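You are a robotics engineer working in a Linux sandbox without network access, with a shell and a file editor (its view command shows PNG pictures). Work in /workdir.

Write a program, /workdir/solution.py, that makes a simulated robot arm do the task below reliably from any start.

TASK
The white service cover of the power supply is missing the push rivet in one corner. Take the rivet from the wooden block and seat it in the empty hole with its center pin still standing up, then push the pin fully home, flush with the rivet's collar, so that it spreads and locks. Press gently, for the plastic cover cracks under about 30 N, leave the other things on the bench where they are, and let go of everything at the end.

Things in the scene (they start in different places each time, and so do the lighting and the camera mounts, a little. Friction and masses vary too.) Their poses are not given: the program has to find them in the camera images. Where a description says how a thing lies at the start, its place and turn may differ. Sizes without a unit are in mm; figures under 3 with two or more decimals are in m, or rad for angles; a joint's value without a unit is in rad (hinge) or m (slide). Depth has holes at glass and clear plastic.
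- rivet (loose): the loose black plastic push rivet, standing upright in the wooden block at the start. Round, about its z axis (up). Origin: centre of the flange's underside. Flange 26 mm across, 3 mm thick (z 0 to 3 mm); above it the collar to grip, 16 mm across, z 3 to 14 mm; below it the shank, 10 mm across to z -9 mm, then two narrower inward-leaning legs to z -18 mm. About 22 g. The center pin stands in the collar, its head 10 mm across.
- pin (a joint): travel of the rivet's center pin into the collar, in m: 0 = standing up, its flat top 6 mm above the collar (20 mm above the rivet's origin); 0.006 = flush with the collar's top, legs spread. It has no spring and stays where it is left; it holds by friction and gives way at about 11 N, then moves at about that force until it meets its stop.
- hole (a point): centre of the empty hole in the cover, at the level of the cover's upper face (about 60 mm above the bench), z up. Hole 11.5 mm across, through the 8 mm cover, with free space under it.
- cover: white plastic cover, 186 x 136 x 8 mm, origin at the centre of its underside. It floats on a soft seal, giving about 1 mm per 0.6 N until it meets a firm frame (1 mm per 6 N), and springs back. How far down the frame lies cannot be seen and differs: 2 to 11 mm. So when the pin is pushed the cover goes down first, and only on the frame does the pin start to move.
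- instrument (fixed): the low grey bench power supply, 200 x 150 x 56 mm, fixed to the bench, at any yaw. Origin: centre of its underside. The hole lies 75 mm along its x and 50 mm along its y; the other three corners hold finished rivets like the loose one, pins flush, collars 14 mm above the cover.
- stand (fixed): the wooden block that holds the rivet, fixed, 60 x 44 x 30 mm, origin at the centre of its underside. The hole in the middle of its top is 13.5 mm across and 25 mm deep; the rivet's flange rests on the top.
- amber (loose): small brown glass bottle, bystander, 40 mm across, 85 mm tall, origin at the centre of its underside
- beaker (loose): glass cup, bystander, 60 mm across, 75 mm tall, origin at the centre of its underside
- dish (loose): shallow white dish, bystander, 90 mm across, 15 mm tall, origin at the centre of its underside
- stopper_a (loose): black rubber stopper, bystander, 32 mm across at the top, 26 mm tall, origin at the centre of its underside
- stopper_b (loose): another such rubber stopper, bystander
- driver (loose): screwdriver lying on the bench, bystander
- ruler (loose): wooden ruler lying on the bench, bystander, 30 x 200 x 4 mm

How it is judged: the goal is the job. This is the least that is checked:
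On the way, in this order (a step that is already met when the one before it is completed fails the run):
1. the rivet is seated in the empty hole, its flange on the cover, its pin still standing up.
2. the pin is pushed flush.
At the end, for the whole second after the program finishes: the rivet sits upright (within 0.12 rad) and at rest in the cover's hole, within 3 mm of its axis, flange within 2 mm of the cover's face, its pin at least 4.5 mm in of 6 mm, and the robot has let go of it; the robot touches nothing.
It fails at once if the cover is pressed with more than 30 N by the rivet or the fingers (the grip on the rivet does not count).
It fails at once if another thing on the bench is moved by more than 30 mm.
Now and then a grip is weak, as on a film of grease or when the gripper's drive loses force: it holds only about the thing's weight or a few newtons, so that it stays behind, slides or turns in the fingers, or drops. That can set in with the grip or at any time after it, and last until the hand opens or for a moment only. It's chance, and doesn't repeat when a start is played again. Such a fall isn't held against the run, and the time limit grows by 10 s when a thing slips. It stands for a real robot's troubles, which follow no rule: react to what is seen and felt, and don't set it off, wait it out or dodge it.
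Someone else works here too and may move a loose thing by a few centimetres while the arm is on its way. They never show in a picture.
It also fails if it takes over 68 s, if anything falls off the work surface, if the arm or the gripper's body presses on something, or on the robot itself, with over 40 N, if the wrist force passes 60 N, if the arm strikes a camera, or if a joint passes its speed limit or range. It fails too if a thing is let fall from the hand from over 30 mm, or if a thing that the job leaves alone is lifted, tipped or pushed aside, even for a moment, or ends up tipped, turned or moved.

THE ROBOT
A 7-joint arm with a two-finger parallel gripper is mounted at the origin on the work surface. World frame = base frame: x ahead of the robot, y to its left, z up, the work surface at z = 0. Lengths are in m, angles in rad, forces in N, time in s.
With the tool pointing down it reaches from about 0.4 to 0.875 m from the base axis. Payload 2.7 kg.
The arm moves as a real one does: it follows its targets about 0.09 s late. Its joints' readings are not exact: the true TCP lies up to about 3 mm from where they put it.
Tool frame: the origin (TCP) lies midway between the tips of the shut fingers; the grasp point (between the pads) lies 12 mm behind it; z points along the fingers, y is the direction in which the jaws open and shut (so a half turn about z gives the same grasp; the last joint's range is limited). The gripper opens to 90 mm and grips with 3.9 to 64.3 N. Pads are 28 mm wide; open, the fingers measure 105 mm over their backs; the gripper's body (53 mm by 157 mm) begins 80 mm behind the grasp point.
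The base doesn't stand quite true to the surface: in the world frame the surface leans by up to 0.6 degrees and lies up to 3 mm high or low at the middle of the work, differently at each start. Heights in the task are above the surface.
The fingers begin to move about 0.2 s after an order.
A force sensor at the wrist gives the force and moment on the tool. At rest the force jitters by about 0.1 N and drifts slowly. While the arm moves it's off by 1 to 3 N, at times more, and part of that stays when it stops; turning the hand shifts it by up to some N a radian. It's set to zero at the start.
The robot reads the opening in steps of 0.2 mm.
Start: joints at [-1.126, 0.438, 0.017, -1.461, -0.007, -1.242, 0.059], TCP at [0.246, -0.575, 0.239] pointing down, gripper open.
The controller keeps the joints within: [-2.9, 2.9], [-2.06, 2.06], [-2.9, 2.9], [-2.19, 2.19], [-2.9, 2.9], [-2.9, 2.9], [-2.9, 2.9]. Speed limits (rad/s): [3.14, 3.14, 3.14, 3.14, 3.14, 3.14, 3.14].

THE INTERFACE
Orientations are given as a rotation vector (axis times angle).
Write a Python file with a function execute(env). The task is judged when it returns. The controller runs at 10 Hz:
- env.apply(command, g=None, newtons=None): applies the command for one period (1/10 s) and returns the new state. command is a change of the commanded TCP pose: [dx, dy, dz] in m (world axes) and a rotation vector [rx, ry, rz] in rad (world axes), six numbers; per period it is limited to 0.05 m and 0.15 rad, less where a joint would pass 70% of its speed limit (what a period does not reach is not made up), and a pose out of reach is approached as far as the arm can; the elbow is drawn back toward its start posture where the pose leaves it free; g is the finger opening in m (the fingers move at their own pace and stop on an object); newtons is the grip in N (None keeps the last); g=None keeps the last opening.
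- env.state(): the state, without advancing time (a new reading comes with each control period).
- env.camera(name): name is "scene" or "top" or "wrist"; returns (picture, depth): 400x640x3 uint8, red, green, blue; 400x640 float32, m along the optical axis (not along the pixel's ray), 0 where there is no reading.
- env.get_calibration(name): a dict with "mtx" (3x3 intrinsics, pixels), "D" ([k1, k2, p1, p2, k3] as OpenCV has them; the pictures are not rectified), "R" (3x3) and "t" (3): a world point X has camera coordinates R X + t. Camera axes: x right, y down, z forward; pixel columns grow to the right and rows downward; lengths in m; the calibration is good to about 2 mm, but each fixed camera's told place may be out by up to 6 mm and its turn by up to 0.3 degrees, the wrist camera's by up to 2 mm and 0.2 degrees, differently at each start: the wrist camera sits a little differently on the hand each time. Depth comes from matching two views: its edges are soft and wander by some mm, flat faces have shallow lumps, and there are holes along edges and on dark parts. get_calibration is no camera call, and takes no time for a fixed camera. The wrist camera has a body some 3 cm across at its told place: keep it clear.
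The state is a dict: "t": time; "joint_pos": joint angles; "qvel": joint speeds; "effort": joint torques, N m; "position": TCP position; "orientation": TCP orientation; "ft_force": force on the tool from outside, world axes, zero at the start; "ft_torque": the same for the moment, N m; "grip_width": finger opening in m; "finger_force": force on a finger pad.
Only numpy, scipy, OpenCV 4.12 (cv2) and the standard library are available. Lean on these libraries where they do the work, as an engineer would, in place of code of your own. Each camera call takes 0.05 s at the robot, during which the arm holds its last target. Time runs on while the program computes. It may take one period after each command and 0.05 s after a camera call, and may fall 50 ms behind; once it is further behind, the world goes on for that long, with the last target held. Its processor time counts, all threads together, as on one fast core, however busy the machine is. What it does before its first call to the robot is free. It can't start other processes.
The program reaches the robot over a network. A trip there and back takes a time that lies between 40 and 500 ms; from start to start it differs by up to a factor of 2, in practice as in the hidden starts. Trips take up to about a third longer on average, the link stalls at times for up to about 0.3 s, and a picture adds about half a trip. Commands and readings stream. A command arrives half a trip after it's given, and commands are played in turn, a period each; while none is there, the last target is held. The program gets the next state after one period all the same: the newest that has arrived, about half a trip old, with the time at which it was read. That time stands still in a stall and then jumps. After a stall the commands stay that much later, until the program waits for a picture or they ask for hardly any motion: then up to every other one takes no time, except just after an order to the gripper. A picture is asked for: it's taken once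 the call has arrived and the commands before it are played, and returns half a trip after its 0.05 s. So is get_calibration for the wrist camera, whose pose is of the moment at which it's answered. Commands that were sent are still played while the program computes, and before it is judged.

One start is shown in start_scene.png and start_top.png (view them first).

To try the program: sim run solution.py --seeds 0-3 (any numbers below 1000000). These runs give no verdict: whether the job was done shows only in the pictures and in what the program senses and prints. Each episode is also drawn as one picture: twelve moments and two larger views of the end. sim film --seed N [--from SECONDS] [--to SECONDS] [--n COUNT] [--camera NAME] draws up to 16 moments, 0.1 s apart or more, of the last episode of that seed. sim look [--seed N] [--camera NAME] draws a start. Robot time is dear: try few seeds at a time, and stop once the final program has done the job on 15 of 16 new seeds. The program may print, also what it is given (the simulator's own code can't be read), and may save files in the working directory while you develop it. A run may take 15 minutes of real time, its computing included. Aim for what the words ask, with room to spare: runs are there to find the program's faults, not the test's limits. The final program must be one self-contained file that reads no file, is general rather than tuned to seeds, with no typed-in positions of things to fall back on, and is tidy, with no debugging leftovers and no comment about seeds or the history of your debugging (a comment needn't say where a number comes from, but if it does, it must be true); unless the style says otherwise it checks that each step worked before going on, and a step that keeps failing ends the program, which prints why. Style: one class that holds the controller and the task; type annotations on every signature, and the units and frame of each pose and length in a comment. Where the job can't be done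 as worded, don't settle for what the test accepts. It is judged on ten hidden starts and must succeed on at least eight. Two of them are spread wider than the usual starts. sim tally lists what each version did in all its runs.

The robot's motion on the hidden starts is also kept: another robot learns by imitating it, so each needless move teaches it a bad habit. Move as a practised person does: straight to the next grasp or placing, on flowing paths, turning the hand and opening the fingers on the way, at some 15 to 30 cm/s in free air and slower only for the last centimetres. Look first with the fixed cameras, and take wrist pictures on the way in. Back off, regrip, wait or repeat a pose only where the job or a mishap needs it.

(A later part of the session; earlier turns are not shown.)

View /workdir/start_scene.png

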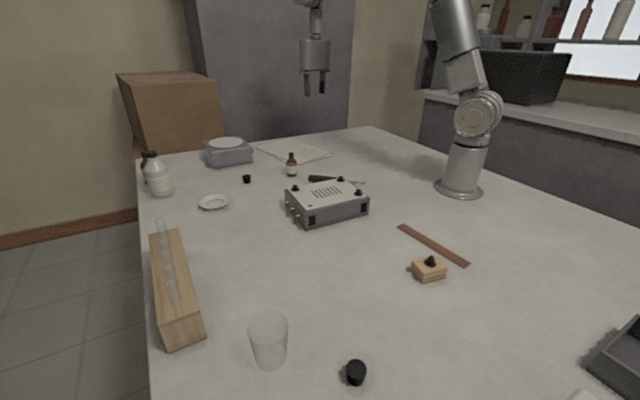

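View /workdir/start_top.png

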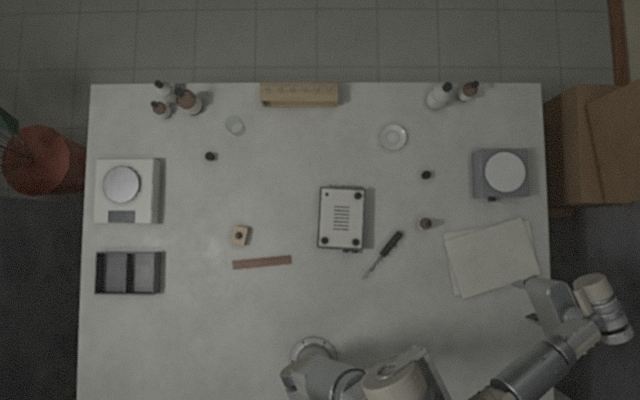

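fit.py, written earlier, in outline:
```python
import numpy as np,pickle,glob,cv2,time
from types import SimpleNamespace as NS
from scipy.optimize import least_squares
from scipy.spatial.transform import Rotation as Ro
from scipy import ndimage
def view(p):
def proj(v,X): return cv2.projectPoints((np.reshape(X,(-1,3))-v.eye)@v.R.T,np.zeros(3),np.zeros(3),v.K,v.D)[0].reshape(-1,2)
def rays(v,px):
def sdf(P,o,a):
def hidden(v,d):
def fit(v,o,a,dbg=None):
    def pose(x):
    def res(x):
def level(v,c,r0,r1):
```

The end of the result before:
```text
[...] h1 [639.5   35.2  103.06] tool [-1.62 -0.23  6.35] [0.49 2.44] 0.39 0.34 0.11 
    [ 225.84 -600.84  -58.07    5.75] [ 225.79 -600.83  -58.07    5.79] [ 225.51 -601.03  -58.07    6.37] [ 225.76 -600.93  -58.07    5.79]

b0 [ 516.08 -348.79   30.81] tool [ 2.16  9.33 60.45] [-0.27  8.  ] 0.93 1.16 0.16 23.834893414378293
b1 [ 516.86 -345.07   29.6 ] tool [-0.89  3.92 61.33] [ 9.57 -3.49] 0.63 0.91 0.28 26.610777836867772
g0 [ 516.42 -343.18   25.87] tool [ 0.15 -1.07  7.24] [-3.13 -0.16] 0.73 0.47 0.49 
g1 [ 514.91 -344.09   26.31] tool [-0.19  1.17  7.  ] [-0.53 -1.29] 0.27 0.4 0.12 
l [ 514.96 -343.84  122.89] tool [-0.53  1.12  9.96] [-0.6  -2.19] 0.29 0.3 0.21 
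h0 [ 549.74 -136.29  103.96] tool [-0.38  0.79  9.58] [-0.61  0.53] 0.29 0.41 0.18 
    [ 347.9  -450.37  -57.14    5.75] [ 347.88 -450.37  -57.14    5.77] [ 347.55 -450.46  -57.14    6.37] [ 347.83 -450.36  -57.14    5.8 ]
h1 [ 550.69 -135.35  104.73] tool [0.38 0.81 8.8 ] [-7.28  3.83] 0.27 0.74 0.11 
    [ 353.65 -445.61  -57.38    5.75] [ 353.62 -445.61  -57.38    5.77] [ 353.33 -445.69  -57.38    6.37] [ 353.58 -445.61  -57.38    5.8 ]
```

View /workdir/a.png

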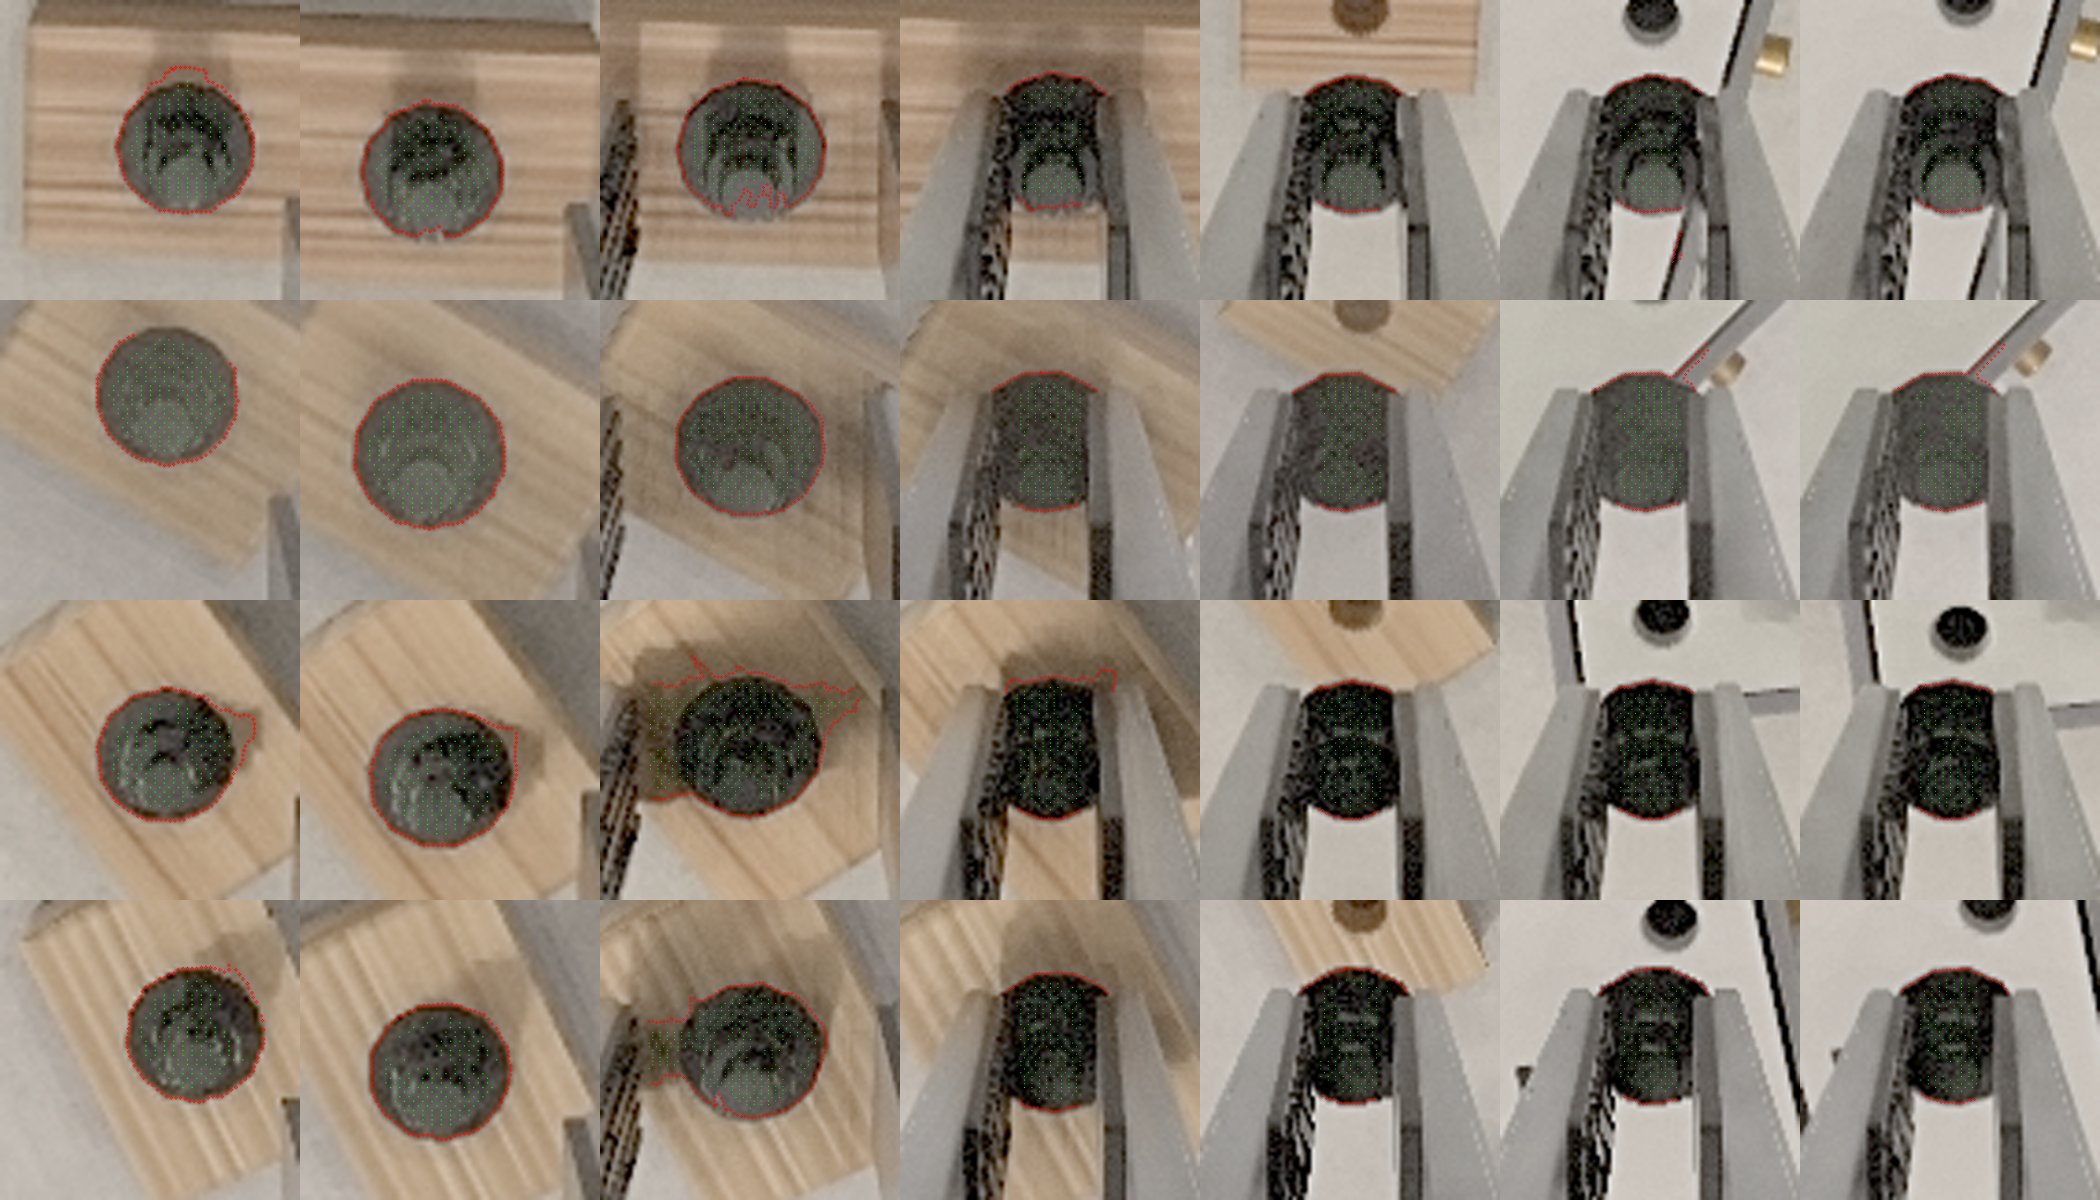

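```bash
cd /workdir; cat > fit2.py <<'E'
from fit import *
RIMS=np.array([[13,0],[13,3],[8,14],[5,20]])*1e-3
def outl(v,d,o,a):
    c=o+RIMS[:,1:]*a
    t=((c-v.eye)@a)[None]/(d@a)[:,None]
    return (np.linalg.norm(v.eye+d[:,None]*t[...,None]-c,axis=2)-RIMS[:,0]).min(1)
def fit2(v,o,a,free,dbg=None):
    g=np.sqrt(cv2.GaussianBlur(v.im[...,0].astype('f4'),(0,0),.6))
    for reach in(.004,.0015):
        c=proj(v,o+a*.002)[0];s=v.K[0,0]/np.linalg.norm(o-v.eye)
        an=np.linspace(0,2*np.pi,120,endpoint=False);rr=np.arange(.007*s,.02*s,.25)
        px=c+np.c_[np.cos(an),np.sin(an)][:,None]*rr[:,None]
        pr=ndimage.gaussian_filter1d(ndimage.map_coordinates(g,px.T[::-1],order=1).T,2,order=1)
        d=rays(v,px);pr[abs(outl(v,d,o,a)).reshape(pr.shape)>reach]=-1
        i=pr.argmax(1);e=px[np.arange(120),i];st=pr.max(1);d=rays(v,e);k=~hidden(v,d);k&=st>.4*np.median(st[k]);d=d[k];e=e[k]
        q=np.round(c).astype(int)+np.mgrid[-24:25:2,-24:25:2].reshape(2,-1).T;dq=rays(v,q);z=v.dep[q[:,1],q[:,0]];P=v.eye+dq*z[:,None]
        k=(z>0)&~hidden(v,dq)&(outl(v,dq,o,a)<-.002)&(sdf(P,o,a)<.01);P=P[k]
        def pose(x):
            y=np.zeros(4);y[free]=x
            return o+v.hand@y[:3]*1e-3,Ro.from_rotvec(v.hand[:,1]*y[3]*.05).apply(a)
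        def res(x): return np.r_[outl(v,d,*pose(x))/.0003,sdf(P,*pose(x))/.001]
        r=least_squares(res,np.zeros(len(free)),loss='soft_l1',x_scale=5.,max_nfev=20,ftol=1e-4)
        o,a=pose(r.x)
    if dbg is not None:
        h=40;u0,v0=np.round(c).astype(int)-h
        im=cv2.resize((255*(v.im[v0:v0+2*h+1,u0:u0+2*h+1,::-1]/220)**.6).clip(0,255).astype('u1'),None,fx=4,fy=4,interpolation=cv2.INTER_CUBIC)
        for p in e:cv2.circle(im,tuple(((p-[u0,v0]+.5)*4).astype(int).tolist()),1,(0,0,255))
        dbg.append(cv2.resize(im,(300,300)))
    return o,a,np.median(abs(r.fun[:len(d)]))*.3,np.median(abs(r.fun[len(d):]))
if __name__=='__main__':
  rows=[]
  for n,f in enumerate(sorted(glob.glob('data/e_*'))):
    L=pickle.load(open(f,'rb'));dbg=[];o=L['blk'];print()
    for p in L['pics'][3:]:
        v=view(p);t=time.time()
        if p['tag'] in('g1','l','h0','h1'):o=v.tcp-[0,0,.006]
        if p['tag']=='b1':o=fit(v,o,UP)[0]
        o,a,e1,e2=fit2(v,o,UP,[0,1,2],dbg);t=time.time()-t;o2,a,_,_=fit2(v,o,UP,[0,1,2,3]);print(p['tag'],o*1e3,'tool',(o-v.tcp)@v.hand*1e3,(o2-v.tcp)@v.hand*1e3,np.degrees(a@v.hand)[:1],round(e1,2),round(e2,2),round(t,2))
    rows.append(np.hstack(dbg))
  for c,g,s in L['log'][-40:-10]: print(round(s['t'],2),(c*1e3).round(1),(s['position']*1e3).round(1),s['ft_force'].round(1),round(s['grip_width']*1e3,1),round(s['finger_force'],1))
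  cv2.imwrite('a.png',np.vstack(rows))
E
OMP_NUM_THREADS=1 python3 fit2.py
```

View /workdir/a.png

```text

b1 [ 513.65 -328.93   29.25] tool [-6.26  2.89 65.13] [-6.25  2.9  65.4 ] [-4.7] 0.53 0.53 0.37
g0 [ 513.44 -329.14   29.5 ] tool [-0.69 -0.32  6.7 ] [-0.66 -0.33  6.77] [-1.48] 0.49 0.53 0.05
g1 [ 512.68 -330.15   29.67] tool [-0.55  1.23  6.65] [-0.58  1.19  6.64] [0.07] 0.58 0.38 0.05
l [ 512.82 -330.25  129.29] tool [-0.72  1.3   6.46] [-0.67  1.29  6.48] [-0.1] 0.57 0.36 0.05
h0 [ 512.19 -118.19  109.79] tool [-0.73  1.27  6.75] [-0.75  1.06  6.76] [0.08] 0.6 0.41 0.05
h1 [ 512.99 -115.72  109.73] tool [-0.67  1.29  6.78] [-0.72  1.18  6.76] [0.22] 0.72 0.41 0.05

b1 [ 516.05 -392.66   29.17] tool [ 5.78 -1.36 59.1 ] [ 5.94 -1.38 59.15] [-6.37] 0.6 0.45 0.21
g0 [ 516.08 -392.63   29.14] tool [-0.1  -0.12  7.07] [ 0.03 -0.1   7.13] [-1.81] 0.6 0.48 0.04
g1 [ 517.44 -393.     30.58] tool [-0.09 -0.7   6.87] [-0.07 -0.74  6.87] [-0.06] 0.54 0.46 0.06
l [ 517.19 -393.02  129.08] tool [-0.16 -0.59  6.8 ] [-0.28 -0.74  7.05] [-0.04] 0.55 0.4 0.08
h0 [482.19   7.04 104.25] tool [-0.18 -0.89  7.  ] [-0.2  -0.94  6.98] [0.02] 0.56 0.38 0.07
h1 [481.58   5.69 104.67] tool [-0.1  -0.95  6.9 ] [-0.14 -0.85  6.88] [-0.05] 0.68 0.36 0.07

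b1 [530.88 294.76  27.3 ] tool [-6.52  1.17 60.47] [-6.3   1.12 60.65] [-5.42] 0.7 0.54 0.2
g0 [531.07 294.52  27.58] tool [-1.11 -1.57  6.67] [-1.11 -1.61  6.68] [-1.51] 0.73 0.52 0.04
g1 [530.42 294.89  28.19] tool [-1.36  0.66  6.52] [-1.28  0.77  6.55] [0.04] 0.84 0.35 0.05
l [529.18 294.22 127.24] tool [-1.25  1.92  6.59] [-1.32  1.52  6.36] [0.19] 0.77 0.49 0.07
h0 [638.57  34.28 102.93] tool [-1.46  0.86  6.64] [-1.51  0.96  6.64] [0.12] 0.85 0.34 0.05
h1 [638.85  34.82 102.76] tool [-1.51  0.52  6.64] [-1.53  0.31  6.63] [0.26] 0.78 0.36 0.05

b1 [ 515.6  -342.54   25.47] tool [-3.72  4.09 65.45] [-3.57  4.04 65.6 ] [-5.61] 0.69 0.57 0.32
g0 [ 515.53 -342.9    25.94] tool [-0.45 -0.37  7.17] [-0.29 -0.34  7.26] [-1.63] 0.75 0.43 0.05
g1 [ 514.9  -343.7    26.28] tool [-0.56  1.02  7.03] [-0.57  1.01  7.02] [0.09] 0.47 0.38 0.04
l [ 515.15 -343.58  122.59] tool [-0.69  0.85 10.26] [-0.7   0.77 10.32] [-0.28] 0.49 0.36 0.05
h0 [ 547.87 -138.88  106.69] tool [1.27 3.53 6.84] [-0.59  0.89 10.08] [0.02] 0.88 0.91 0.04
h1 [ 550.14 -134.43  103.32] tool [-0.68  0.94 10.21] [-0.66  1.06 10.19] [0.06] 0.5 0.48 0.08
4.38 [ 518.3 -343.5   61.6] [ 520.8 -344.7   82.1] [-0.4 -0.3  0.7] 40.0 0.0
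4.47 [ 517.4 -343.4   50.9] [ 519.5 -344.2   71.8] [-0.6  0.6  0.9] 40.0 0.0
4.57 [ 516.6 -343.4   41.7] [ 518.4 -344.    61.3] [0.8 0.4 0. ] 40.0 0.0
4.66 [ 516.1 -343.4   35.1] [ 517.3 -343.8   51. ] [-0.  -0.2  0.4] 40.0 0.0
4.73 [ 515.9 -343.4   32.6] [ 516.5 -343.6   43.6] [ 0.8 -0.4  0.5] 40.0 0.0
4.73 [ 515.9 -343.4   32.6] [ 516.5 -343.6   43.6] [ 0.8 -0.4  0.5] 40.0 0.0
4.97 [ 515.9 -343.4   32.6] [ 515.6 -343.6   33. ] [-0.1 -0.3 -0.3] 40.0 0.0
5.08 [ 515.9 -343.4   32.6] [ 515.7 -343.6   33. ] [ 0.2 -0.2  0.2] 40.0 0.0
5.52 [ 515.9 -343.4   32.6] [ 515.4 -343.4   33.1] [ 0.  -0.2  0.3] 40.0 0.0
5.61 [ 515.9 -343.4   32.6] [ 515.4 -343.5   33.1] [ 0.  -0.2  0.2] 40.0 0.0
5.71 [ 515.9 -343.4   32.6] [ 515.3 -343.3   33.1] [ 0.3 -0.3  0.3] 39.6 0.0
5.81 [ 515.9 -343.4   32.6] [ 515.1 -343.4   33.2] [ 0.1 -0.2  0.2] 30.8 0.0
5.89 [ 515.9 -343.4   32.6] [ 515.1 -343.3   33.2] [ 0.1 -0.3  0.4] 21.1 0.0
6.01 [ 515.9 -343.4   32.6] [ 515.  -343.2   33.3] [ 0.1 -0.3  0.1] 14.7 25.0
6.1 [ 515.9 -343.4   32.6] [ 514.9 -343.1   33.3] [ 0.1 -0.1  0.3] 14.7 25.0
6.22 [ 515.9 -343.4   32.6] [ 515.4 -343.5   33.2] [-0.1 -0.1  1.2] 14.7 25.0
6.3 [ 515.9 -343.4   32.6] [ 515.6 -343.6   33.2] [ 0.2 -0.3  0.7] 14.7 25.0
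6.41 [ 515.9 -343.4   32.6] [ 515.8 -343.7   33.2] [ 0.1 -0.4  0.3] 14.7 25.0
6.79 [ 515.9 -343.4   38.2] [ 516.1 -343.8   33.3] [ 0.2 -0.2 -0.2] 14.7 25.0
6.89 [ 515.9 -343.4   52.4] [ 516.  -343.8   33.7] [ 0.5 -0.3  0.2] 14.7 25.0
6.99 [ 515.9 -343.4   72. ] [ 514.7 -342.5   37.5] [ 1.2 -1.  -2. ] 14.7 25.0
7.08 [ 515.9 -343.4   93.3] [ 514.3 -342.4   50. ] [ 0.1  0.  -1.3] 15.7 2.6
7.18 [ 515.9 -343.4  112.8] [ 515.  -343.5   72.7] [ 0.3 -0.4 -0.1] 13.9 25.0
7.28 [ 515.9 -343.4  127.1] [ 515.6 -343.8   94.4] [-0.1 -0.8  1.2] 13.7 25.0
7.38 [ 515.9 -343.4  132.6] [ 516.  -344.   113.6] [-0.5 -0.   0.2] 13.7 25.0
7.75 [ 516.5 -339.3  132.2] [ 516.1 -343.8  132.8] [-0.1 -0.3 -0.5] 13.7 25.0
7.85 [ 518.4 -328.   131.1] [ 516.8 -342.9  133.2] [-0.6 -1.1 -0.5] 13.7 25.0
7.95 [ 521.3 -310.9  129.4] [ 518.5 -337.4  134.3] [-0.9 -1.2  0.1] 13.7 25.0
8.05 [ 524.9 -289.6  127.3] [ 520.2 -324.1  132.8] [-0.1 -0.4  0.6] 13.7 25.0
8.16 [ 528.9 -265.3  124.9] [ 523.2 -302.5  130.1] [ 0.  -1.1  0.3] 13.7 25.0
```

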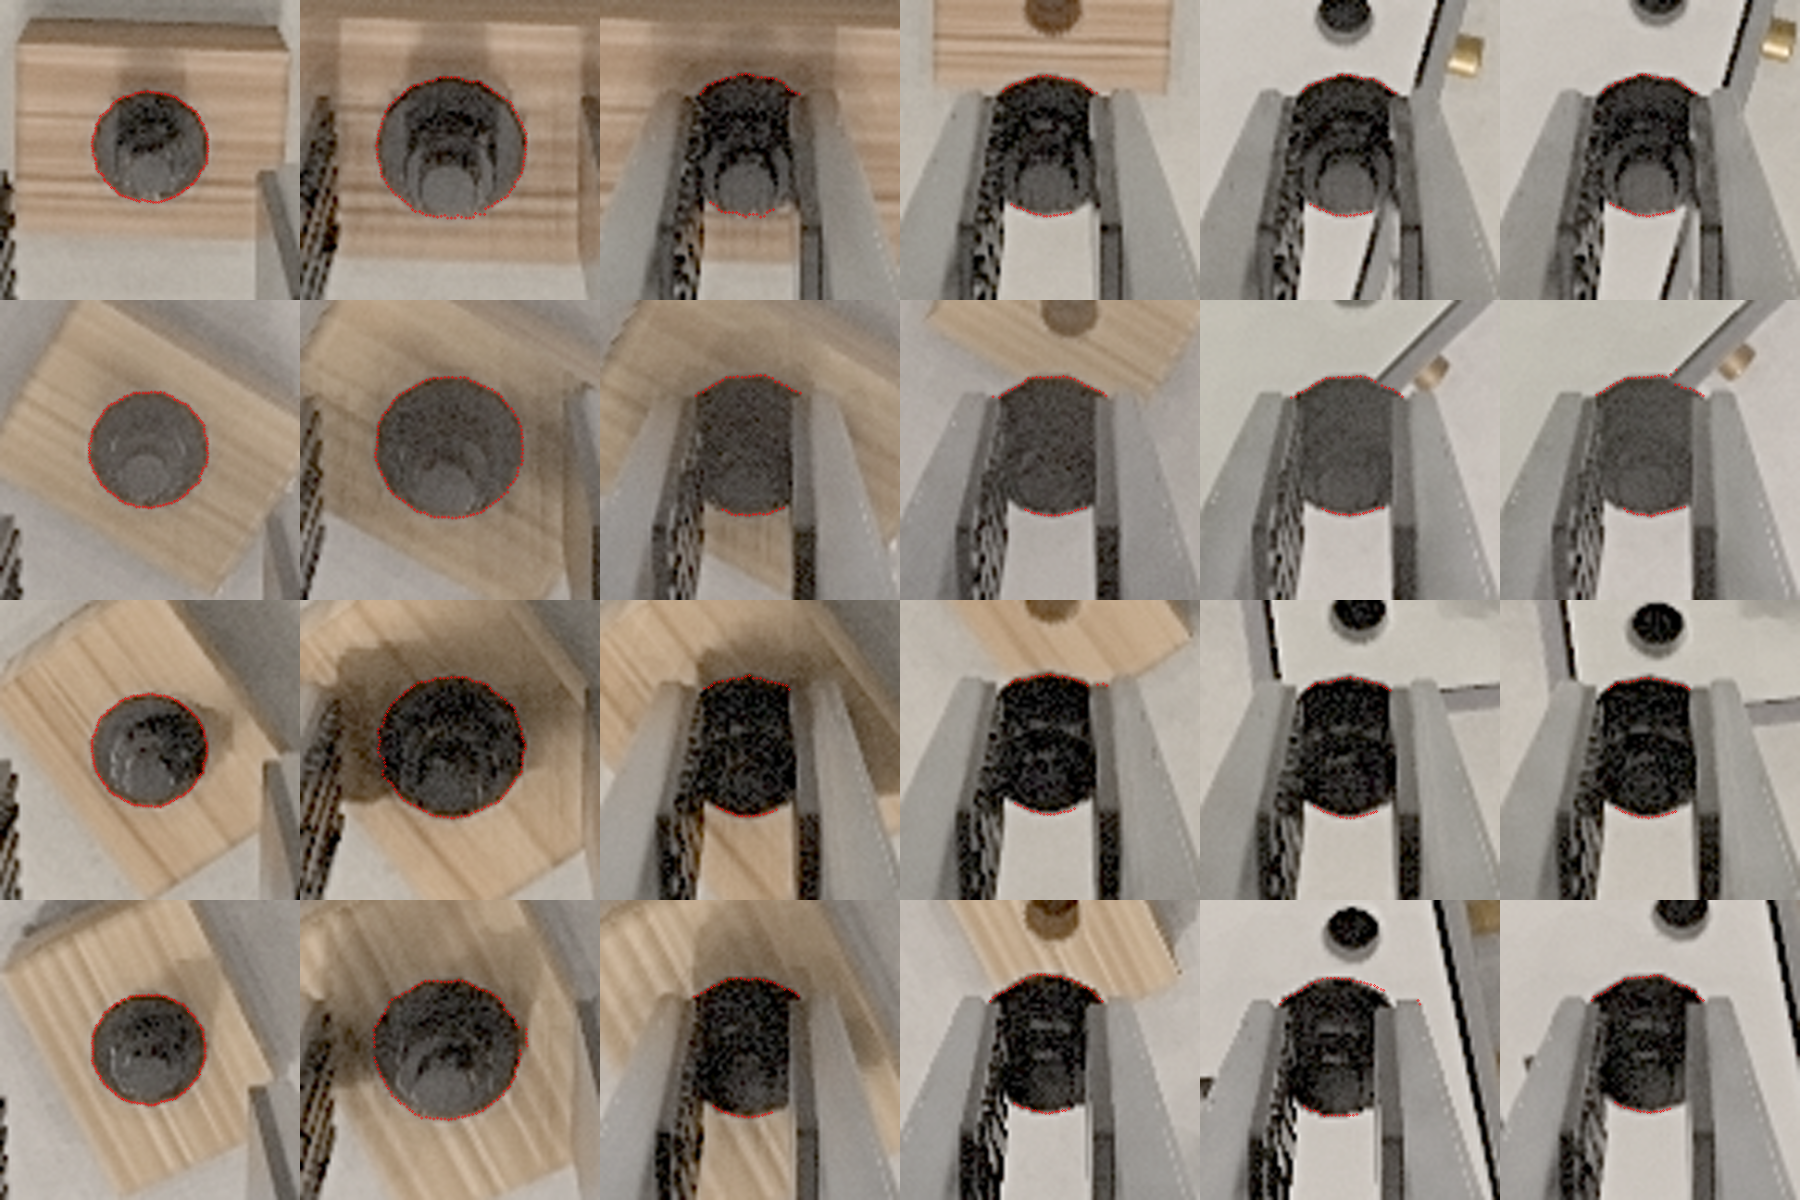

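```bash
cd /workdir; cat > solution.py <<'E'
"""Seat a push rivet in the empty hole of a power supply's cover and push its pin home.

Lengths are in m, angles in rad, forces in N and times in s. Positions and directions are in
the world frame unless a comment says otherwise. A hand orientation is a 3x3 matrix whose
columns are the tool axes in the world frame. A rivet's pose is its origin (the centre of the
flange's underside) and its axis (a unit vector toward the pin).
"""
from __future__ import annotations

from types import SimpleNamespace
from typing import Any, Callable, Iterator

import cv2
import numpy as np
from scipy import ndimage, signal
from scipy.optimize import least_squares
from scipy.spatial.transform import Rotation

Array = np.ndarray
View = SimpleNamespace  # a picture with its camera and hand pose, see RivetTask.look

UP = np.array([0.0, 0.0, 1.0])
PERIOD = 0.1  # s

# The rivet as coaxial cylinders: radius, bottom, top; m, rivet frame.
RIVET = 1e-3 * np.array([[13, 0, 3], [8, 3, 14], [5, 14, 20], [5, -9, 0], [3.5, -18, -9]])
# The rims that can form its outline when seen from above: radius, height; m, rivet frame.
RIMS = 1e-3 * np.array([[13, 0], [13, 3], [8, 14], [5, 20]])
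LEG_LENGTH = 0.018  # m below the rivet's origin
COLLAR_TOP = 0.014  # m above the rivet's origin
PIN_TOP = 0.020  # m above the rivet's origin, pin standing
FLANGE_RADIUS = 0.013  # m
HOLE_RADIUS = 0.00575  # m
CORNER = np.array([0.075, 0.050])  # m, the hole in the instrument's frame
COVER_HEIGHT = 0.060  # m above the bench
BLOCK_HEIGHT = 0.030  # m above the bench

GRIP_HEIGHT = 0.0055  # m, fingertips above the rivet's origin
OPENING = 0.030  # m, finger opening around the collar
GRIP_FORCE = 25.0  # N
CRUISE = 0.140  # m, TCP above the bench at which a held rivet clears everything
LOOK_HEIGHT = 0.050  # m, TCP above a face that the wrist camera is to measure
LOOK_BACK = 0.013  # m along tool -x, so that the fingers do not hide what is measured
INNER_REACH = 0.43  # m from the base axis
FAST, SLOW = 0.27, 0.11  # m/s, in free air and near things
TURN_RATE = 0.9  # rad/s

FRAME_STIFFNESS = 6000.0  # N/m, the cover on its frame
SAFE_FORCE = 25.0  # N, the most that commands still under way may cause
JAM_FORCE = 3.0  # N, the rivet stands on the cover instead of entering it
HOME_FORCE = 18.0  # N, well above the force at which the pin slides


class RivetTask:
    """The controller, the perception and the steps of the job."""

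    def __init__(self, env: Any) -> None:
        self.env = env
        self.state = env.state()
        self.target = self.tcp.copy()  # commanded TCP position, m, world
        self.target_hand = self.hand  # commanded hand orientation, world
        level = Rotation.align_vectors([-UP], [self.hand[:, 2]])[0]
        self.down = level.as_matrix() @ self.hand  # working hand orientation, world
        wrist = env.get_calibration("wrist")
        self.lenses = {"wrist": wrist}
        self.eye_in_hand = (-wrist["R"].T @ wrist["t"] - self.tcp) @ self.hand  # m, tool frame
        self.hand_to_camera = wrist["R"] @ self.hand  # tool axes to camera axes
        self.bench = np.zeros(3)  # the bench is z = bench . (x, y, 1); m, world
        self.block = np.zeros(3)  # centre of the block's top, m, world
        self.hole = np.zeros(3)  # centre of the hole in the cover's face, m, world

    # ------------------------------------------------------------------ motion

    @property
    def tcp(self) -> Array:
        """Measured TCP position, m, world."""
        return np.asarray(self.state["position"])

    @property
    def hand(self) -> Array:
        """Measured hand orientation, world."""
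        return Rotation.from_rotvec(self.state["orientation"]).as_matrix()

    def step(self, position: Array | None = None, hand: Array | None = None,
             width: float | None = None) -> None:
        """Command a TCP position (m, world), orientation and opening (m) for one period."""
        position = self.target if position is None else position
        hand = self.target_hand if hand is None else hand
        turn = Rotation.from_matrix(hand @ self.target_hand.T).as_rotvec()
        self.state = self.env.apply(np.r_[position - self.target, turn], width,
                                    None if width is None else GRIP_FORCE)
        self.target, self.target_hand = position.copy(), hand

    def move(self, *legs: tuple[Array, float], hand: Array | None = None, turn_leg: int = 0,
             width: float | None = None, width_early: int | None = None, blend: float = 0.7,
             stop: Callable[[], bool] | None = None) -> bool:
        """Flow along legs of (TCP position in m, world; speed in m/s); False if stopped.

        Corners and ends are rounded over `blend` s. The hand turns to `hand` during leg
        `turn_leg`. `width` (m) is ordered at the start, or `width_early` periods before the end.
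        """
        first_hand = self.target_hand
        turn = Rotation.from_matrix((first_hand if hand is None else hand) @ first_hand.T).as_rotvec()
        times, knots = [0.0], [np.r_[self.target, 0.0]]  # knot: position, share of the turn
        for i, (end, speed) in enumerate(legs):
            line = np.linspace(knots[-1], np.r_[end, float(i >= turn_leg)], 11)
            radius = np.hypot(line[:, 0], line[:, 1])
            line[:, :2] *= np.maximum(1.0, min(INNER_REACH, *radius[[0, -1]]) / radius)[:, None]
            gaps = np.diff(line, axis=0)
            spans = np.maximum(np.linalg.norm(gaps[:, :3], axis=1) / speed,
                               gaps[:, 3] * np.linalg.norm(turn) / TURN_RATE)
            times += list(times[-1] + np.cumsum(spans + 1e-6))
            knots += list(line[1:])
        count = int(np.ceil((times[-1] + blend) / PERIOD))
        window = signal.windows.hann(31)
        at = PERIOD * np.arange(1, count + 1)[:, None] - np.linspace(0, blend, len(window))
        path = np.transpose([np.interp(at, times, k) @ window for k in np.transpose(knots)])
        path /= window.sum()
        order_at = 0 if width_early is None else max(0, count - width_early)
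        for i, point in enumerate(path):
            before = self.target
            self.step(point[:3], Rotation.from_rotvec(turn * point[3]).as_matrix() @ first_hand,
                      width if i == order_at else None)
            if stop is not None and stop():
                pace = self.target - before
                for share in (0.8, 0.5, 0.2):
                    self.step(self.target + share * pace)
                return False
        return True

    def wait_for(self, done: Callable[[], bool], seconds: float) -> bool:
        """Hold still until `done`, for at most `seconds`."""
        for _ in range(round(seconds / PERIOD)):
            if done():
                break
            self.step()
        return done()

    def creep(self, height: float, speed: float, force: float) -> float:
        """Next commanded height on the way down to `height` (m, world) at up to `speed` (m/s).

        Readings come late, so the command never leads the last reading by more than the
        cover's frame could take on top of the `force` (N) that was read with it.
        """
        lead = max(SAFE_FORCE - force, 0.0) / FRAME_STIFFNESS
        return min(self.target[2], max(height, self.target[2] - speed * PERIOD, self.tcp[2] - lead))

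    def cruise_over(self, point: Array) -> Array:
        """The TCP position at cruising height over `point`; m, world."""
        return np.r_[point[:2], self.bench_at(point) + CRUISE]

    def look_pose(self, point: Array) -> Array:
        """The TCP position from which the wrist camera measures `point`; m, world."""
        return point + LOOK_HEIGHT * UP - LOOK_BACK * self.down[:, 0]

    # ------------------------------------------------------------------ cameras

    def look(self, camera: str = "wrist") -> View:
        """Take a picture. `eye` (m) and `axes` are the camera's pose, world frame."""
        if camera == "wrist":
            self.step()  # the arm lags its target, and the picture must match the pose read
        colour, depth = self.env.camera(camera)
        self.state = self.env.state()
        if camera == "wrist":
            lens = self.lenses[camera]
            eye, axes = self.tcp + self.hand @ self.eye_in_hand, self.hand_to_camera @ self.hand.T
        else:
            lens = self.env.get_calibration(camera)
            eye, axes = -lens["R"].T @ lens["t"], lens["R"]
        return View(colour=colour.astype(np.float32), depth=depth, mtx=lens["mtx"], dist=lens["D"],
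                    eye=eye, axes=axes, tcp=self.tcp, hand=self.hand, gap=self.state["grip_width"])

    @staticmethod
    def project(view: View, points: Array) -> Array:
        """Pixels (column, row) of points (m, world)."""
        local = (np.reshape(points, (-1, 3)) - view.eye) @ view.axes.T
        pixels = cv2.projectPoints(local, np.zeros(3), np.zeros(3), view.mtx, view.dist)[0]
        return pixels.reshape(*np.shape(points)[:-1], 2)

    @staticmethod
    def rays(view: View, pixels: Array) -> Array:
        """Sight lines (world) through pixels, scaled to unit depth."""
        flat = cv2.undistortPoints(np.reshape(pixels, (-1, 1, 2)).astype(float), view.mtx, view.dist)
        flat = flat.reshape(*np.shape(pixels))
        return np.concatenate([flat, np.ones_like(flat[..., :1])], axis=-1) @ view.axes

    @staticmethod
    def sample(image: Array, pixels: Array, order: int = 1) -> Array:
        """Values of a one-channel image at pixels; 0 outside it."""
        return ndimage.map_coordinates(image, [pixels[..., 1], pixels[..., 0]], order=order)

    def cloud(self, view: View, pixels: Array) -> Array:
        """The points (m, world) seen at pixels; NaN where there is no depth."""
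        depth = self.sample(view.depth, pixels, order=0)
        return view.eye + self.rays(view, pixels) * np.where(depth > 0, depth, np.nan)[..., None]

    @staticmethod
    def patch(centre: Array, half: float, pitch: float) -> Array:
        """A level square grid of points around `centre`; m, world."""
        count = round(half / pitch)
        offsets = pitch * np.moveaxis(np.mgrid[-count:count + 1, -count:count + 1, 0:1], 0, -1)
        return centre + offsets[:, :, 0]

    @staticmethod
    def behind_fingers(view: View, rays: Array) -> Array:
        """Which of the wrist camera's sight lines (world) meet a finger."""
        eye, rays = (view.eye - view.tcp) @ view.hand, rays @ view.hand  # tool frame
        z = np.linspace(-0.06, 0.001, 16)  # m, tool frame
        points = np.abs(eye + rays[:, None] * ((z - eye[2]) / rays[:, 2:])[..., None])
        across = np.abs(points[..., 1] - view.gap / 2 - 0.005) < 0.007
        return (across & (points[..., 0] < np.minimum(0.011 - 0.3 * z, 0.016))).any(axis=1)

    # ------------------------------------------------------------------ survey of the bench

    def bench_at(self, points: Array) -> Array:
        """Height of the bench (m, world) under points (m, world)."""
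        return points[..., :2] @ self.bench[:2] + self.bench[2]

    @staticmethod
    def boxes(mask: Array, points: Array) -> Iterator[tuple[Array, Array, float, Array]]:
        """For each region of a mask: centre (x, y) and sides (m), yaw (rad) and its own mask."""
        kernel = np.ones((3, 3), np.uint8)
        solid = cv2.morphologyEx(mask.astype(np.uint8), cv2.MORPH_CLOSE, kernel)
        count, labels = cv2.connectedComponents(cv2.morphologyEx(solid, cv2.MORPH_OPEN, kernel))
        for label in np.flatnonzero(np.bincount(labels[mask], minlength=count)[1:] > 40) + 1:
            region = (labels == label) & mask
            centre, sides, yaw = cv2.minAreaRect(points[region][:, :2].astype(np.float32))
            yield (np.array(centre), np.sort(sides)[::-1],
                   np.radians(yaw + (90 if sides[0] < sides[1] else 0)), region)

    def survey(self, camera: str) -> bool:
        """Find the bench, the block and the hole, to within a centimetre, with a fixed camera."""
        view = self.look(camera)
        points = self.cloud(view, np.dstack(np.meshgrid(*map(np.arange, view.depth.shape[::-1]))))
        radius = np.hypot(points[..., 0], points[..., 1])
        near = (radius > 0.25) & (radius < 0.92) & (points[..., 0] > 0)
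        flat = points[near & (np.abs(points[..., 2]) < 0.025)][::7]
        for tolerance in (0.008, 0.005, 0.004):
            self.bench = np.linalg.lstsq(np.c_[flat[:, :2], np.ones(len(flat))], flat[:, 2], None)[0]
            flat = flat[np.abs(flat[:, 2] - self.bench_at(flat)) < tolerance]
        height = np.where(near, points[..., 2] - self.bench_at(points), 0.0)
        grey = view.colour.mean(axis=2)

        # The instrument is the box of its size with three dark corners; the fourth has the hole.
        holes = []
        for centre, sides, yaw, _ in self.boxes((height > 0.045) & (height < 0.085), points):
            misfit = np.abs(sides - [0.200, 0.150]).sum()
            corners = np.c_[CORNER * [[1, 1], [1, -1], [-1, -1], [-1, 1]], np.full(4, COVER_HEIGHT)]
            corners = Rotation.from_euler("z", yaw).apply(corners) + np.r_[centre, self.bench_at(centre)]
            shade = [self.sample(grey, self.project(view, self.patch(c, 0.010, 0.002))).mean()
                     for c in corners]
            if misfit < 0.04 and max(shade) > 1.15 * sorted(shade)[2]:
                holes.append((misfit, corners[np.argmax(shade)]))

        # The block is the wood-coloured box of its size with something dark on its top.
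        warmth = (view.colour[..., 0] - view.colour[..., 2]) / (3 * grey + 10)
        warmth -= np.median(warmth[near])
        blocks = []
        for centre, sides, _, region in self.boxes((height > 0.016) & (height < 0.060), points):
            misfit = np.abs(sides - [0.060, 0.044]).sum() + abs(np.median(height[region]) - BLOCK_HEIGHT)
            top = np.r_[centre, self.bench_at(centre) + BLOCK_HEIGHT]
            shade = self.sample(grey, self.project(view, self.patch(top, 0.006, 0.002))).mean()
            if misfit < 0.04 and warmth[region].mean() > 0.03:
                blocks.append((misfit + 0.03 * shade / np.percentile(grey[region], 75), top))
        if not holes or not blocks:
            return False
        self.hole = min(holes, key=lambda found: found[0])[1]
        self.block = min(blocks, key=lambda found: found[0])[1]
        return True

    # ------------------------------------------------------------------ close-up measurements

    def face_height(self, view: View, centre: Array, inner: float, outer: float) -> float:
        """Height (m, world) of the level face in a ring (radii in m) around `centre` (m, world)."""
        grid = self.patch(centre, outer, 0.001)
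        radius = np.linalg.norm(grid - centre, axis=-1)
        z = self.cloud(view, self.project(view, grid[(radius > inner) & (radius < outer)]))[:, 2]
        z = z[np.abs(z - centre[2]) < 0.012]
        return float(np.median(z)) if len(z) > 30 else float(centre[2])

    def dark_disc(self, view: View, guess: Array, radius: float) -> Array | None:
        """Centre of the dark disc of `radius` (m) on a light, level face near `guess` (m, world)."""
        pitch, reach = 0.001, 0.018  # m
        ring = radius + 0.005  # m
        cells = round(ring / pitch)
        distance = pitch * np.hypot(*np.mgrid[-cells:cells + 1, -cells:cells + 1])
        inside, around = distance < radius - 0.001, (distance > radius + 0.001) & (distance < ring)
        centre = guess.copy()
        for _ in range(2):
            centre[2] = self.face_height(view, centre, radius + 0.003, radius + 0.009)
            grid = self.patch(centre, reach + cells * pitch, pitch)
            shade = np.log(self.sample(view.colour[..., 0], self.project(view, grid)) + 10)
            kernel = (around / around.sum() - inside / inside.sum()).astype(np.float32)
            contrast = cv2.matchTemplate(shade, kernel, cv2.TM_CCORR)
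            row, column = np.unravel_index(contrast.argmax(), contrast.shape)
            centre = grid[row + cells, column + cells]
        return centre if contrast.max() > 0.25 else None

    def find_hole(self, view: View) -> Array | None:
        """Centre of the empty hole (m, world), from a circle fitted to its rim."""
        centre = self.dark_disc(view, self.hole, HOLE_RADIUS)
        if centre is None:
            return None
        # The lit inner wall blurs the far rim, so the half toward the camera is used.
        toward = view.eye - centre
        angles = np.arctan2(toward[1], toward[0]) + np.linspace(-1.9, 1.9, 36)
        spokes = np.c_[np.cos(angles), np.sin(angles), np.zeros_like(angles)]
        radii = np.arange(0.002, 0.009, 0.0001)  # m
        shade = self.sample(view.colour.mean(axis=2),
                            self.project(view, centre + spokes[:, None] * radii[:, None]))
        rim = spokes * radii[ndimage.gaussian_filter1d(shade, 3, order=1).argmax(axis=1), None]
        fit = least_squares(lambda x: np.linalg.norm(rim[:, :2] - x[:2], axis=1) - x[2],
                            [0.0, 0.0, HOLE_RADIUS], loss="soft_l1", f_scale=0.0002,
                            x_scale=0.001, gtol=None)
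        if abs(fit.x[2] - HOLE_RADIUS) > 0.0008 or np.median(np.abs(fit.fun)) > 0.0004:
            return None
        return centre + np.r_[fit.x[:2], 0.0]

    @staticmethod
    def surface_gap(points: Array, origin: Array, axis: Array) -> Array:
        """Signed distance (m) of points from the surface of a rivet; all in one frame."""
        z = (points - origin) @ axis
        r = np.linalg.norm(points - origin - z[..., None] * axis, axis=-1)
        dr = r[..., None] - RIVET[:, 0]
        dz = np.maximum(RIVET[:, 1] - z[..., None], z[..., None] - RIVET[:, 2])
        outside = np.hypot(np.maximum(dr, 0), np.maximum(dz, 0))
        return (outside + np.minimum(np.maximum(dr, dz), 0)).min(axis=-1)

    @staticmethod
    def outline_gap(view: View, rays: Array, origin: Array, axis: Array) -> Array:
        """Signed distance (m) of sight lines from the outline of a rivet seen from above; world."""
        centres = origin + RIMS[:, 1:] * axis - view.eye
        hits = rays[..., None, :] * ((centres @ axis) / (rays @ axis)[..., None])[..., None]
        return (np.linalg.norm(hits - centres, axis=-1) - RIMS[:, 0]).min(axis=-1)

    def fit_rivet(self, view: View, origin: Array, axis: Array,
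                  spread: Array) -> tuple[Array, Array] | None:
        """Refine a rivet's pose (m, world) from its outline and its depth; None if it is not there.

        `spread` is how far off the guess may be along the tool's x, y and z (m) and about its y (rad).
        """
        shade = np.sqrt(cv2.GaussianBlur(view.colour[..., 0], (0, 0), 0.6))
        angles = np.linspace(0, 2 * np.pi, 120, endpoint=False)
        spokes = np.c_[np.cos(angles), np.sin(angles)]
        scale = view.mtx[0, 0] / np.linalg.norm(origin - view.eye)  # pixels per m

        def pose(x: Array) -> tuple[Array, Array]:
            shift = x[:4] * spread
            turn = Rotation.from_rotvec(view.hand[:, 1] * shift[3])
            return origin + view.hand @ shift[:3], turn.apply(axis)

        def misfit(x: Array) -> Array:
            inset = 0.0005 + 0.0002 * x[4]  # m, by which the outline found lies inside the rims
            return np.r_[(self.outline_gap(view, edges, *pose(x)) + inset) / 0.0003,
                         self.surface_gap(points, *pose(x)) / 0.001, x]

        x = np.zeros(5)
        for reach in (0.004, 0.0015):  # m, how far from the expected outline edges are sought
            centre = self.project(view, pose(x)[0])
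            pixels = centre + spokes[:, None] * np.arange(0.007 * scale, 0.021 * scale, 0.25)[:, None]
            rays = self.rays(view, pixels)
            rise = ndimage.gaussian_filter1d(self.sample(shade, pixels), 2, order=1)
            rise[np.abs(self.outline_gap(view, rays, *pose(x))) > reach] = -1.0
            edges, strength = rays[np.arange(len(rays)), rise.argmax(axis=1)], rise.max(axis=1)
            clear = ~self.behind_fingers(view, edges)
            edges = edges[clear & (strength > 0.5 * np.median(strength[clear]))]

            pixels = np.round(centre) + np.mgrid[-24:25:2, -24:25:2].reshape(2, -1).T
            rays, points = self.rays(view, pixels), self.cloud(view, pixels)
            points = points[~self.behind_fingers(view, rays)
                            & (self.outline_gap(view, rays, *pose(x)) < -0.002)
                            & (self.surface_gap(points, *pose(x)) < 0.010)]
            if len(edges) < 12 or len(points) < 20:
                return None
            fit = least_squares(misfit, x, loss="soft_l1", max_nfev=15, ftol=1e-4)
            x = fit.x
        errors = np.abs(fit.fun[:-5])
        if np.median(errors[:len(edges)]) > 1.8 or np.median(errors[len(edges):]) > 1.5:
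            return None
        return pose(x)

    def find_standing(self, view: View, guess: Array) -> Array | None:
        """Origin (m, world) of the rivet that stands in a level face near `guess` (m, world)."""
        centre = self.dark_disc(view, guess, FLANGE_RADIUS)
        if centre is None:
            return None
        found = self.fit_rivet(view, centre, UP, np.array([0.002, 0.002, 0.0002, 1e-4]))
        return None if found is None else found[0]

    def pin_height(self, view: View, origin: Array) -> float:
        """Height (m) of the top of a standing rivet above its origin (m, world)."""
        grid = self.patch(origin + (COLLAR_TOP + PIN_TOP) / 2 * UP, 0.005, 0.0005)
        z = self.cloud(view, self.project(view, grid))[..., 2]
        return float(np.nanpercentile(z, 85) - origin[2]) if np.isfinite(z).sum() > 40 else np.nan

    # ------------------------------------------------------------------ the steps of the job

    def empty(self) -> bool:
        """Whether the fingers have shut on nothing."""
        return self.state["grip_width"] < 0.005

    def grasp(self, origin: Array) -> bool:
        """Come down on the rivet standing at `origin` (m, world) and grip its collar."""
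        grip = origin + GRIP_HEIGHT * UP
        self.move((grip + 0.022 * UP, SLOW), (grip, SLOW), width=0.0, width_early=2, blend=0.5)
        firm = self.wait_for(lambda: self.state["finger_force"] > 0.7 * GRIP_FORCE, 1.2)
        return firm and 0.012 < self.state["grip_width"] < 0.018

    def insert(self, hole: Array, held: Array) -> bool:
        """Lower the rivet, whose origin is at `held` (m, tool frame), into `hole` (m, world)."""
        seat = hole - self.target_hand @ held  # TCP when seated, m, world
        self.move((seat + (LEG_LENGTH + 0.012) * UP, SLOW), (seat + (LEG_LENGTH + 0.003) * UP, 0.05),
                  blend=0.4)
        tare = self.state["ft_force"][2]
        trim = np.zeros(2)  # m, world: makes up for the arm's friction and sag
        for _ in range(60):
            force = self.state["ft_force"][2] - tare
            above = self.tcp[2] - seat[2]
            if above < 0.0 or force > JAM_FORCE or self.empty():
                break
            error = seat[:2] - self.tcp[:2]
            if above < LEG_LENGTH + 0.005 and force < 1.0:
                trim = np.clip(trim + 0.25 * error, -0.002, 0.002)
            self.step(np.r_[seat[:2] + trim, self.creep(seat[2] - 0.0012, 0.02, force)])
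        print("insert", above, force, error, trim)
        return above < 0.002

    def push_pin(self, origin: Array) -> bool:
        """With shut fingertips, push home the pin of the rivet seated at `origin` (m, world)."""
        start = origin + (PIN_TOP + 0.003) * UP
        self.move((start + 0.005 * UP, SLOW), (start, 0.05), width=0.0, blend=0.4)
        self.wait_for(self.empty, 1.0)
        tare = self.state["ft_force"][2]
        deepest = origin[2] + COLLAR_TOP - 0.019  # m, world: beyond the lowest frame
        for _ in range(120):
            force = self.state["ft_force"][2] - tare
            if force > HOME_FORCE or self.tcp[2] < deepest + 0.001:
                break
            self.step(np.r_[start[:2], self.creep(deepest, 0.015, force)])
        print("push", force, self.tcp[2] - origin[2])
        return force > HOME_FORCE

    def run(self) -> None:
        """Do the job."""
        if not (self.survey("top") or self.survey("scene")):
            raise RuntimeError("the block and the cover were not both found")
        over = self.look_pose(self.block)
        self.move((self.cruise_over(over), FAST), (over, 0.15), hand=self.down, width=OPENING)
        origin = self.find_standing(self.look(), self.block)
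        print("rivet", self.block, origin)
        self.hole[:2] += (origin - self.block)[:2] / 2
        print("grasp", self.grasp(origin))
        over = self.look_pose(self.hole)
        if not self.move((self.cruise_over(self.target) - 0.01 * UP, 0.15), (self.cruise_over(over), FAST), (over, SLOW), stop=self.empty):
            raise RuntimeError("lost")
        view = self.look()
        hole = self.find_hole(view)
        held = self.fit_rivet(view, view.tcp - GRIP_HEIGHT * UP, UP, np.array([0.002, 0.001, 0.003, 0.1]))
        print("hole", self.hole, hole, (held[0] - view.tcp) @ view.hand, held[1] @ view.hand)
        self.hole = hole
        ok = self.insert(hole, (held[0] - view.tcp) @ view.hand)
        self.step(width=OPENING)
        self.wait_for(lambda: self.state["grip_width"] > 0.018, 1.0)
        self.move((self.target + 0.024 * UP, SLOW), blend=0.4)
        view = self.look()
        origin = self.find_standing(view, hole)
        print("seated", origin - hole, self.pin_height(view, origin))
        self.push_pin(origin)
        self.move((self.target + 0.03 * UP, SLOW), (self.look_pose(hole) + 0.025 * UP, 0.15), blend=0.5)
        view = self.look()
        origin = self.find_standing(view, hole)
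        print("end", origin, self.pin_height(view, hole))


def execute(env: Any) -> None:
    """Entry point."""
    try:
        RivetTask(env).run()
    except RuntimeError as error:
        print(f"Stopped: {error}.")
E
cat > dev.py <<'E'
import pickle,time,traceback,numpy as np
np.set_printoptions(suppress=True,precision=4,linewidth=160)
src=open('/workdir/solution.py').read();M={'__name__':'solution'};exec(compile(src,'solution.py','exec'),M)
class Rec:
    def __init__(s,env):s.e=env;s.L={'log':[],'pics':[],'cal':{}};s.cmd=env.state()['position'].copy();s.L['s0']=env.state()
    def state(s):return s.e.state()
    def apply(s,c,g=None,n=None):
        r=s.e.apply(c,g,n);s.cmd=s.cmd+c[:3];s.L['log'].append((s.cmd,g,r));return r
    def camera(s,n):
        r=s.e.camera(n);s.L['pics'].append((n,*r,s.e.state()));return r
    def get_calibration(s,n):
        r=s.e.get_calibration(n);s.L['cal'][n]=r;return r
def execute(env):
    r=Rec(env)
    try:M['execute'](r)
    except Exception:print(traceback.format_exc())
    f='data/r_%d.pkl'%(time.time_ns()//1000%10**11);print(f)
    pickle.dump(r.L,open(f,'wb'))
E
cat > off.py <<'E'
import pickle,glob,numpy as np,time
from solution import *
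np.set_printoptions(suppress=True,precision=2,linewidth=160)
class E:
    def __init__(s,L):s.L=L;s.p=L['pics'][1]
    def state(s):return s.p['s']
    def apply(s,*a):return s.p['s']
    def camera(s,n):return s.p['im'],s.p['dep']
    def get_calibration(s,n):return s.p['c']
for f in sorted(glob.glob('data/p_*')):
    d=pickle.load(open(f,'rb'));e=E({'pics':[0,dict(s=d['s'],c=d['wrist'][2])]});T=RivetTask(e)
    for n in('top','scene'):
        e.p=dict(s=d['s'],im=d[n][0],dep=d[n][1],c=d[n][2]);t=time.time();print(n,T.survey(n),T.hole*1e3,T.block*1e3,time.time()-t)
for f in sorted(glob.glob('data/e_*')):
    L=pickle.load(open(f,'rb'));e=E(L);T=RivetTask(e);T.hole=L['hole'];print()
    for e.p in L['pics'][3:]:
        v=T.look();g=e.p['tag'];t=time.time()
        if g in('b1','g0'):o=T.find_standing(v,L['blk']);print(g,o*1e3,T.pin_height(v,o)*1e3,time.time()-t)
        else:
            o,a=T.fit_rivet(v,v.tcp-.0055*UP,UP,np.array([.002,.001,.003,.1]));print(g,(o-v.tcp)@v.hand*1e3,np.degrees(a@v.hand)[0].round(1),time.time()-t,T.find_hole(v)@v.hand*1e3 if g[0]=='h' else '')
E
OMP_NUM_THREADS=1 python3 off.py
```

```text
top True [ 520.07 -130.75   65.52] [ 518.56 -332.76   34.04] 0.3053739070892334
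scene True [ 512.43 -135.29   66.67] [ 507.63 -339.07   34.91] 0.22695302963256836
top True [645.86  21.42  58.1 ] [534.87 290.28  27.15] 0.2421114444732666
scene True [ 573.11 -706.77   57.86] [526.41 291.24  26.78] 0.19165849685668945
top True [ 556.53 -149.67   62.75] [ 520.81 -343.59   30.64] 0.18433284759521484
scene True [ 546.13 -153.63   52.64] [ 508.09 -356.99   19.2 ] 0.19042420387268066
top True [487.15  -7.79  58.94] [ 512.61 -386.95   27.98] 0.1980736255645752
scene True [488.49 -16.71  55.54] [871.58 169.52  23.45] 0.19193100929260254
top True [ 535.21 -113.83   61.24] [482.51 272.67  31.18] 0.18856215476989746
scene True [ 534.22 -118.84   64.94] [480.07 272.72  35.32] 0.19831371307373047
top True [578.42 -62.01  59.01] [390.26 268.63  31.42] 0.18871474266052246
scene True [577.1  -68.55  59.66] [382.48 259.75  31.67] 0.18247604370117188

b1 [ 513.58 -329.11   29.72] 20.194643728666342 0.10588979721069336
g0 [ 513.51 -329.27   29.83] 20.17467531767987 0.09131860733032227
g1 [-0.01  1.    6.66] -1.2 0.07320308685302734 
l [-0.13  1.04  6.51] -0.5 0.08524298667907715 
h0 [-0.11  0.95  6.7 ] -1.1 0.08415365219116211 [ 318.01 -426.99  -60.45]
h1 [-0.16  1.04  6.7 ] -0.7 0.07507443428039551 [ 322.98 -424.32  -60.52]

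b1 [ 515.91 -393.1    29.68] 20.21183772514298 0.08742594718933105
g0 [ 516.08 -392.81   29.48] 20.409591256017652 0.0981285572052002
g1 [ 0.39 -0.72  6.82] 0.1 0.08388400077819824 
l [ 0.32 -0.64  7.07] -0.4 0.0889580249786377 
h0 [ 0.41 -0.79  6.99] -0.6 0.08563756942749023 [ 202.52 -445.77  -59.41]
h1 [ 0.47 -0.76  6.83] -0.4 0.07699465751647949 [ 207.33 -443.18  -59.31]

b1 [531.16 294.51  27.9 ] 20.05982182044549 0.08601140975952148
g0 [531.19 294.4   28.04] 20.3057119373218 0.10783982276916504
g1 [-0.78  0.3   6.49] -1.0 0.07973909378051758 
l [-0.86  0.35  6.35] -1.1 0.08760690689086914 
h0 [-0.94  0.42  6.73] -1.1 0.0770883560180664 [ 228.15 -600.84  -56.51]
h1 [-0.88  0.32  6.53] -1.1 0.08454370498657227 [ 225.87 -600.79  -58.14]

b1 [ 515.62 -342.9    26.21] 20.326843419555924 0.10584402084350586
g0 [ 515.67 -343.03   26.21] 20.270280974127886 0.09169602394104004
g1 [0.19 0.98 7.07] -0.9 0.06855916976928711 
l [ 0.21  0.79 10.24] -1.8 0.07860040664672852 
h0 [1.28 0.98 7.46] -1.3 0.13580584526062012 [ 347.27 -450.48  -57.55]
h1 [ 0.16  0.96 10.15] -0.4 0.0838782787322998 [ 353.37 -445.84  -57.39]
```

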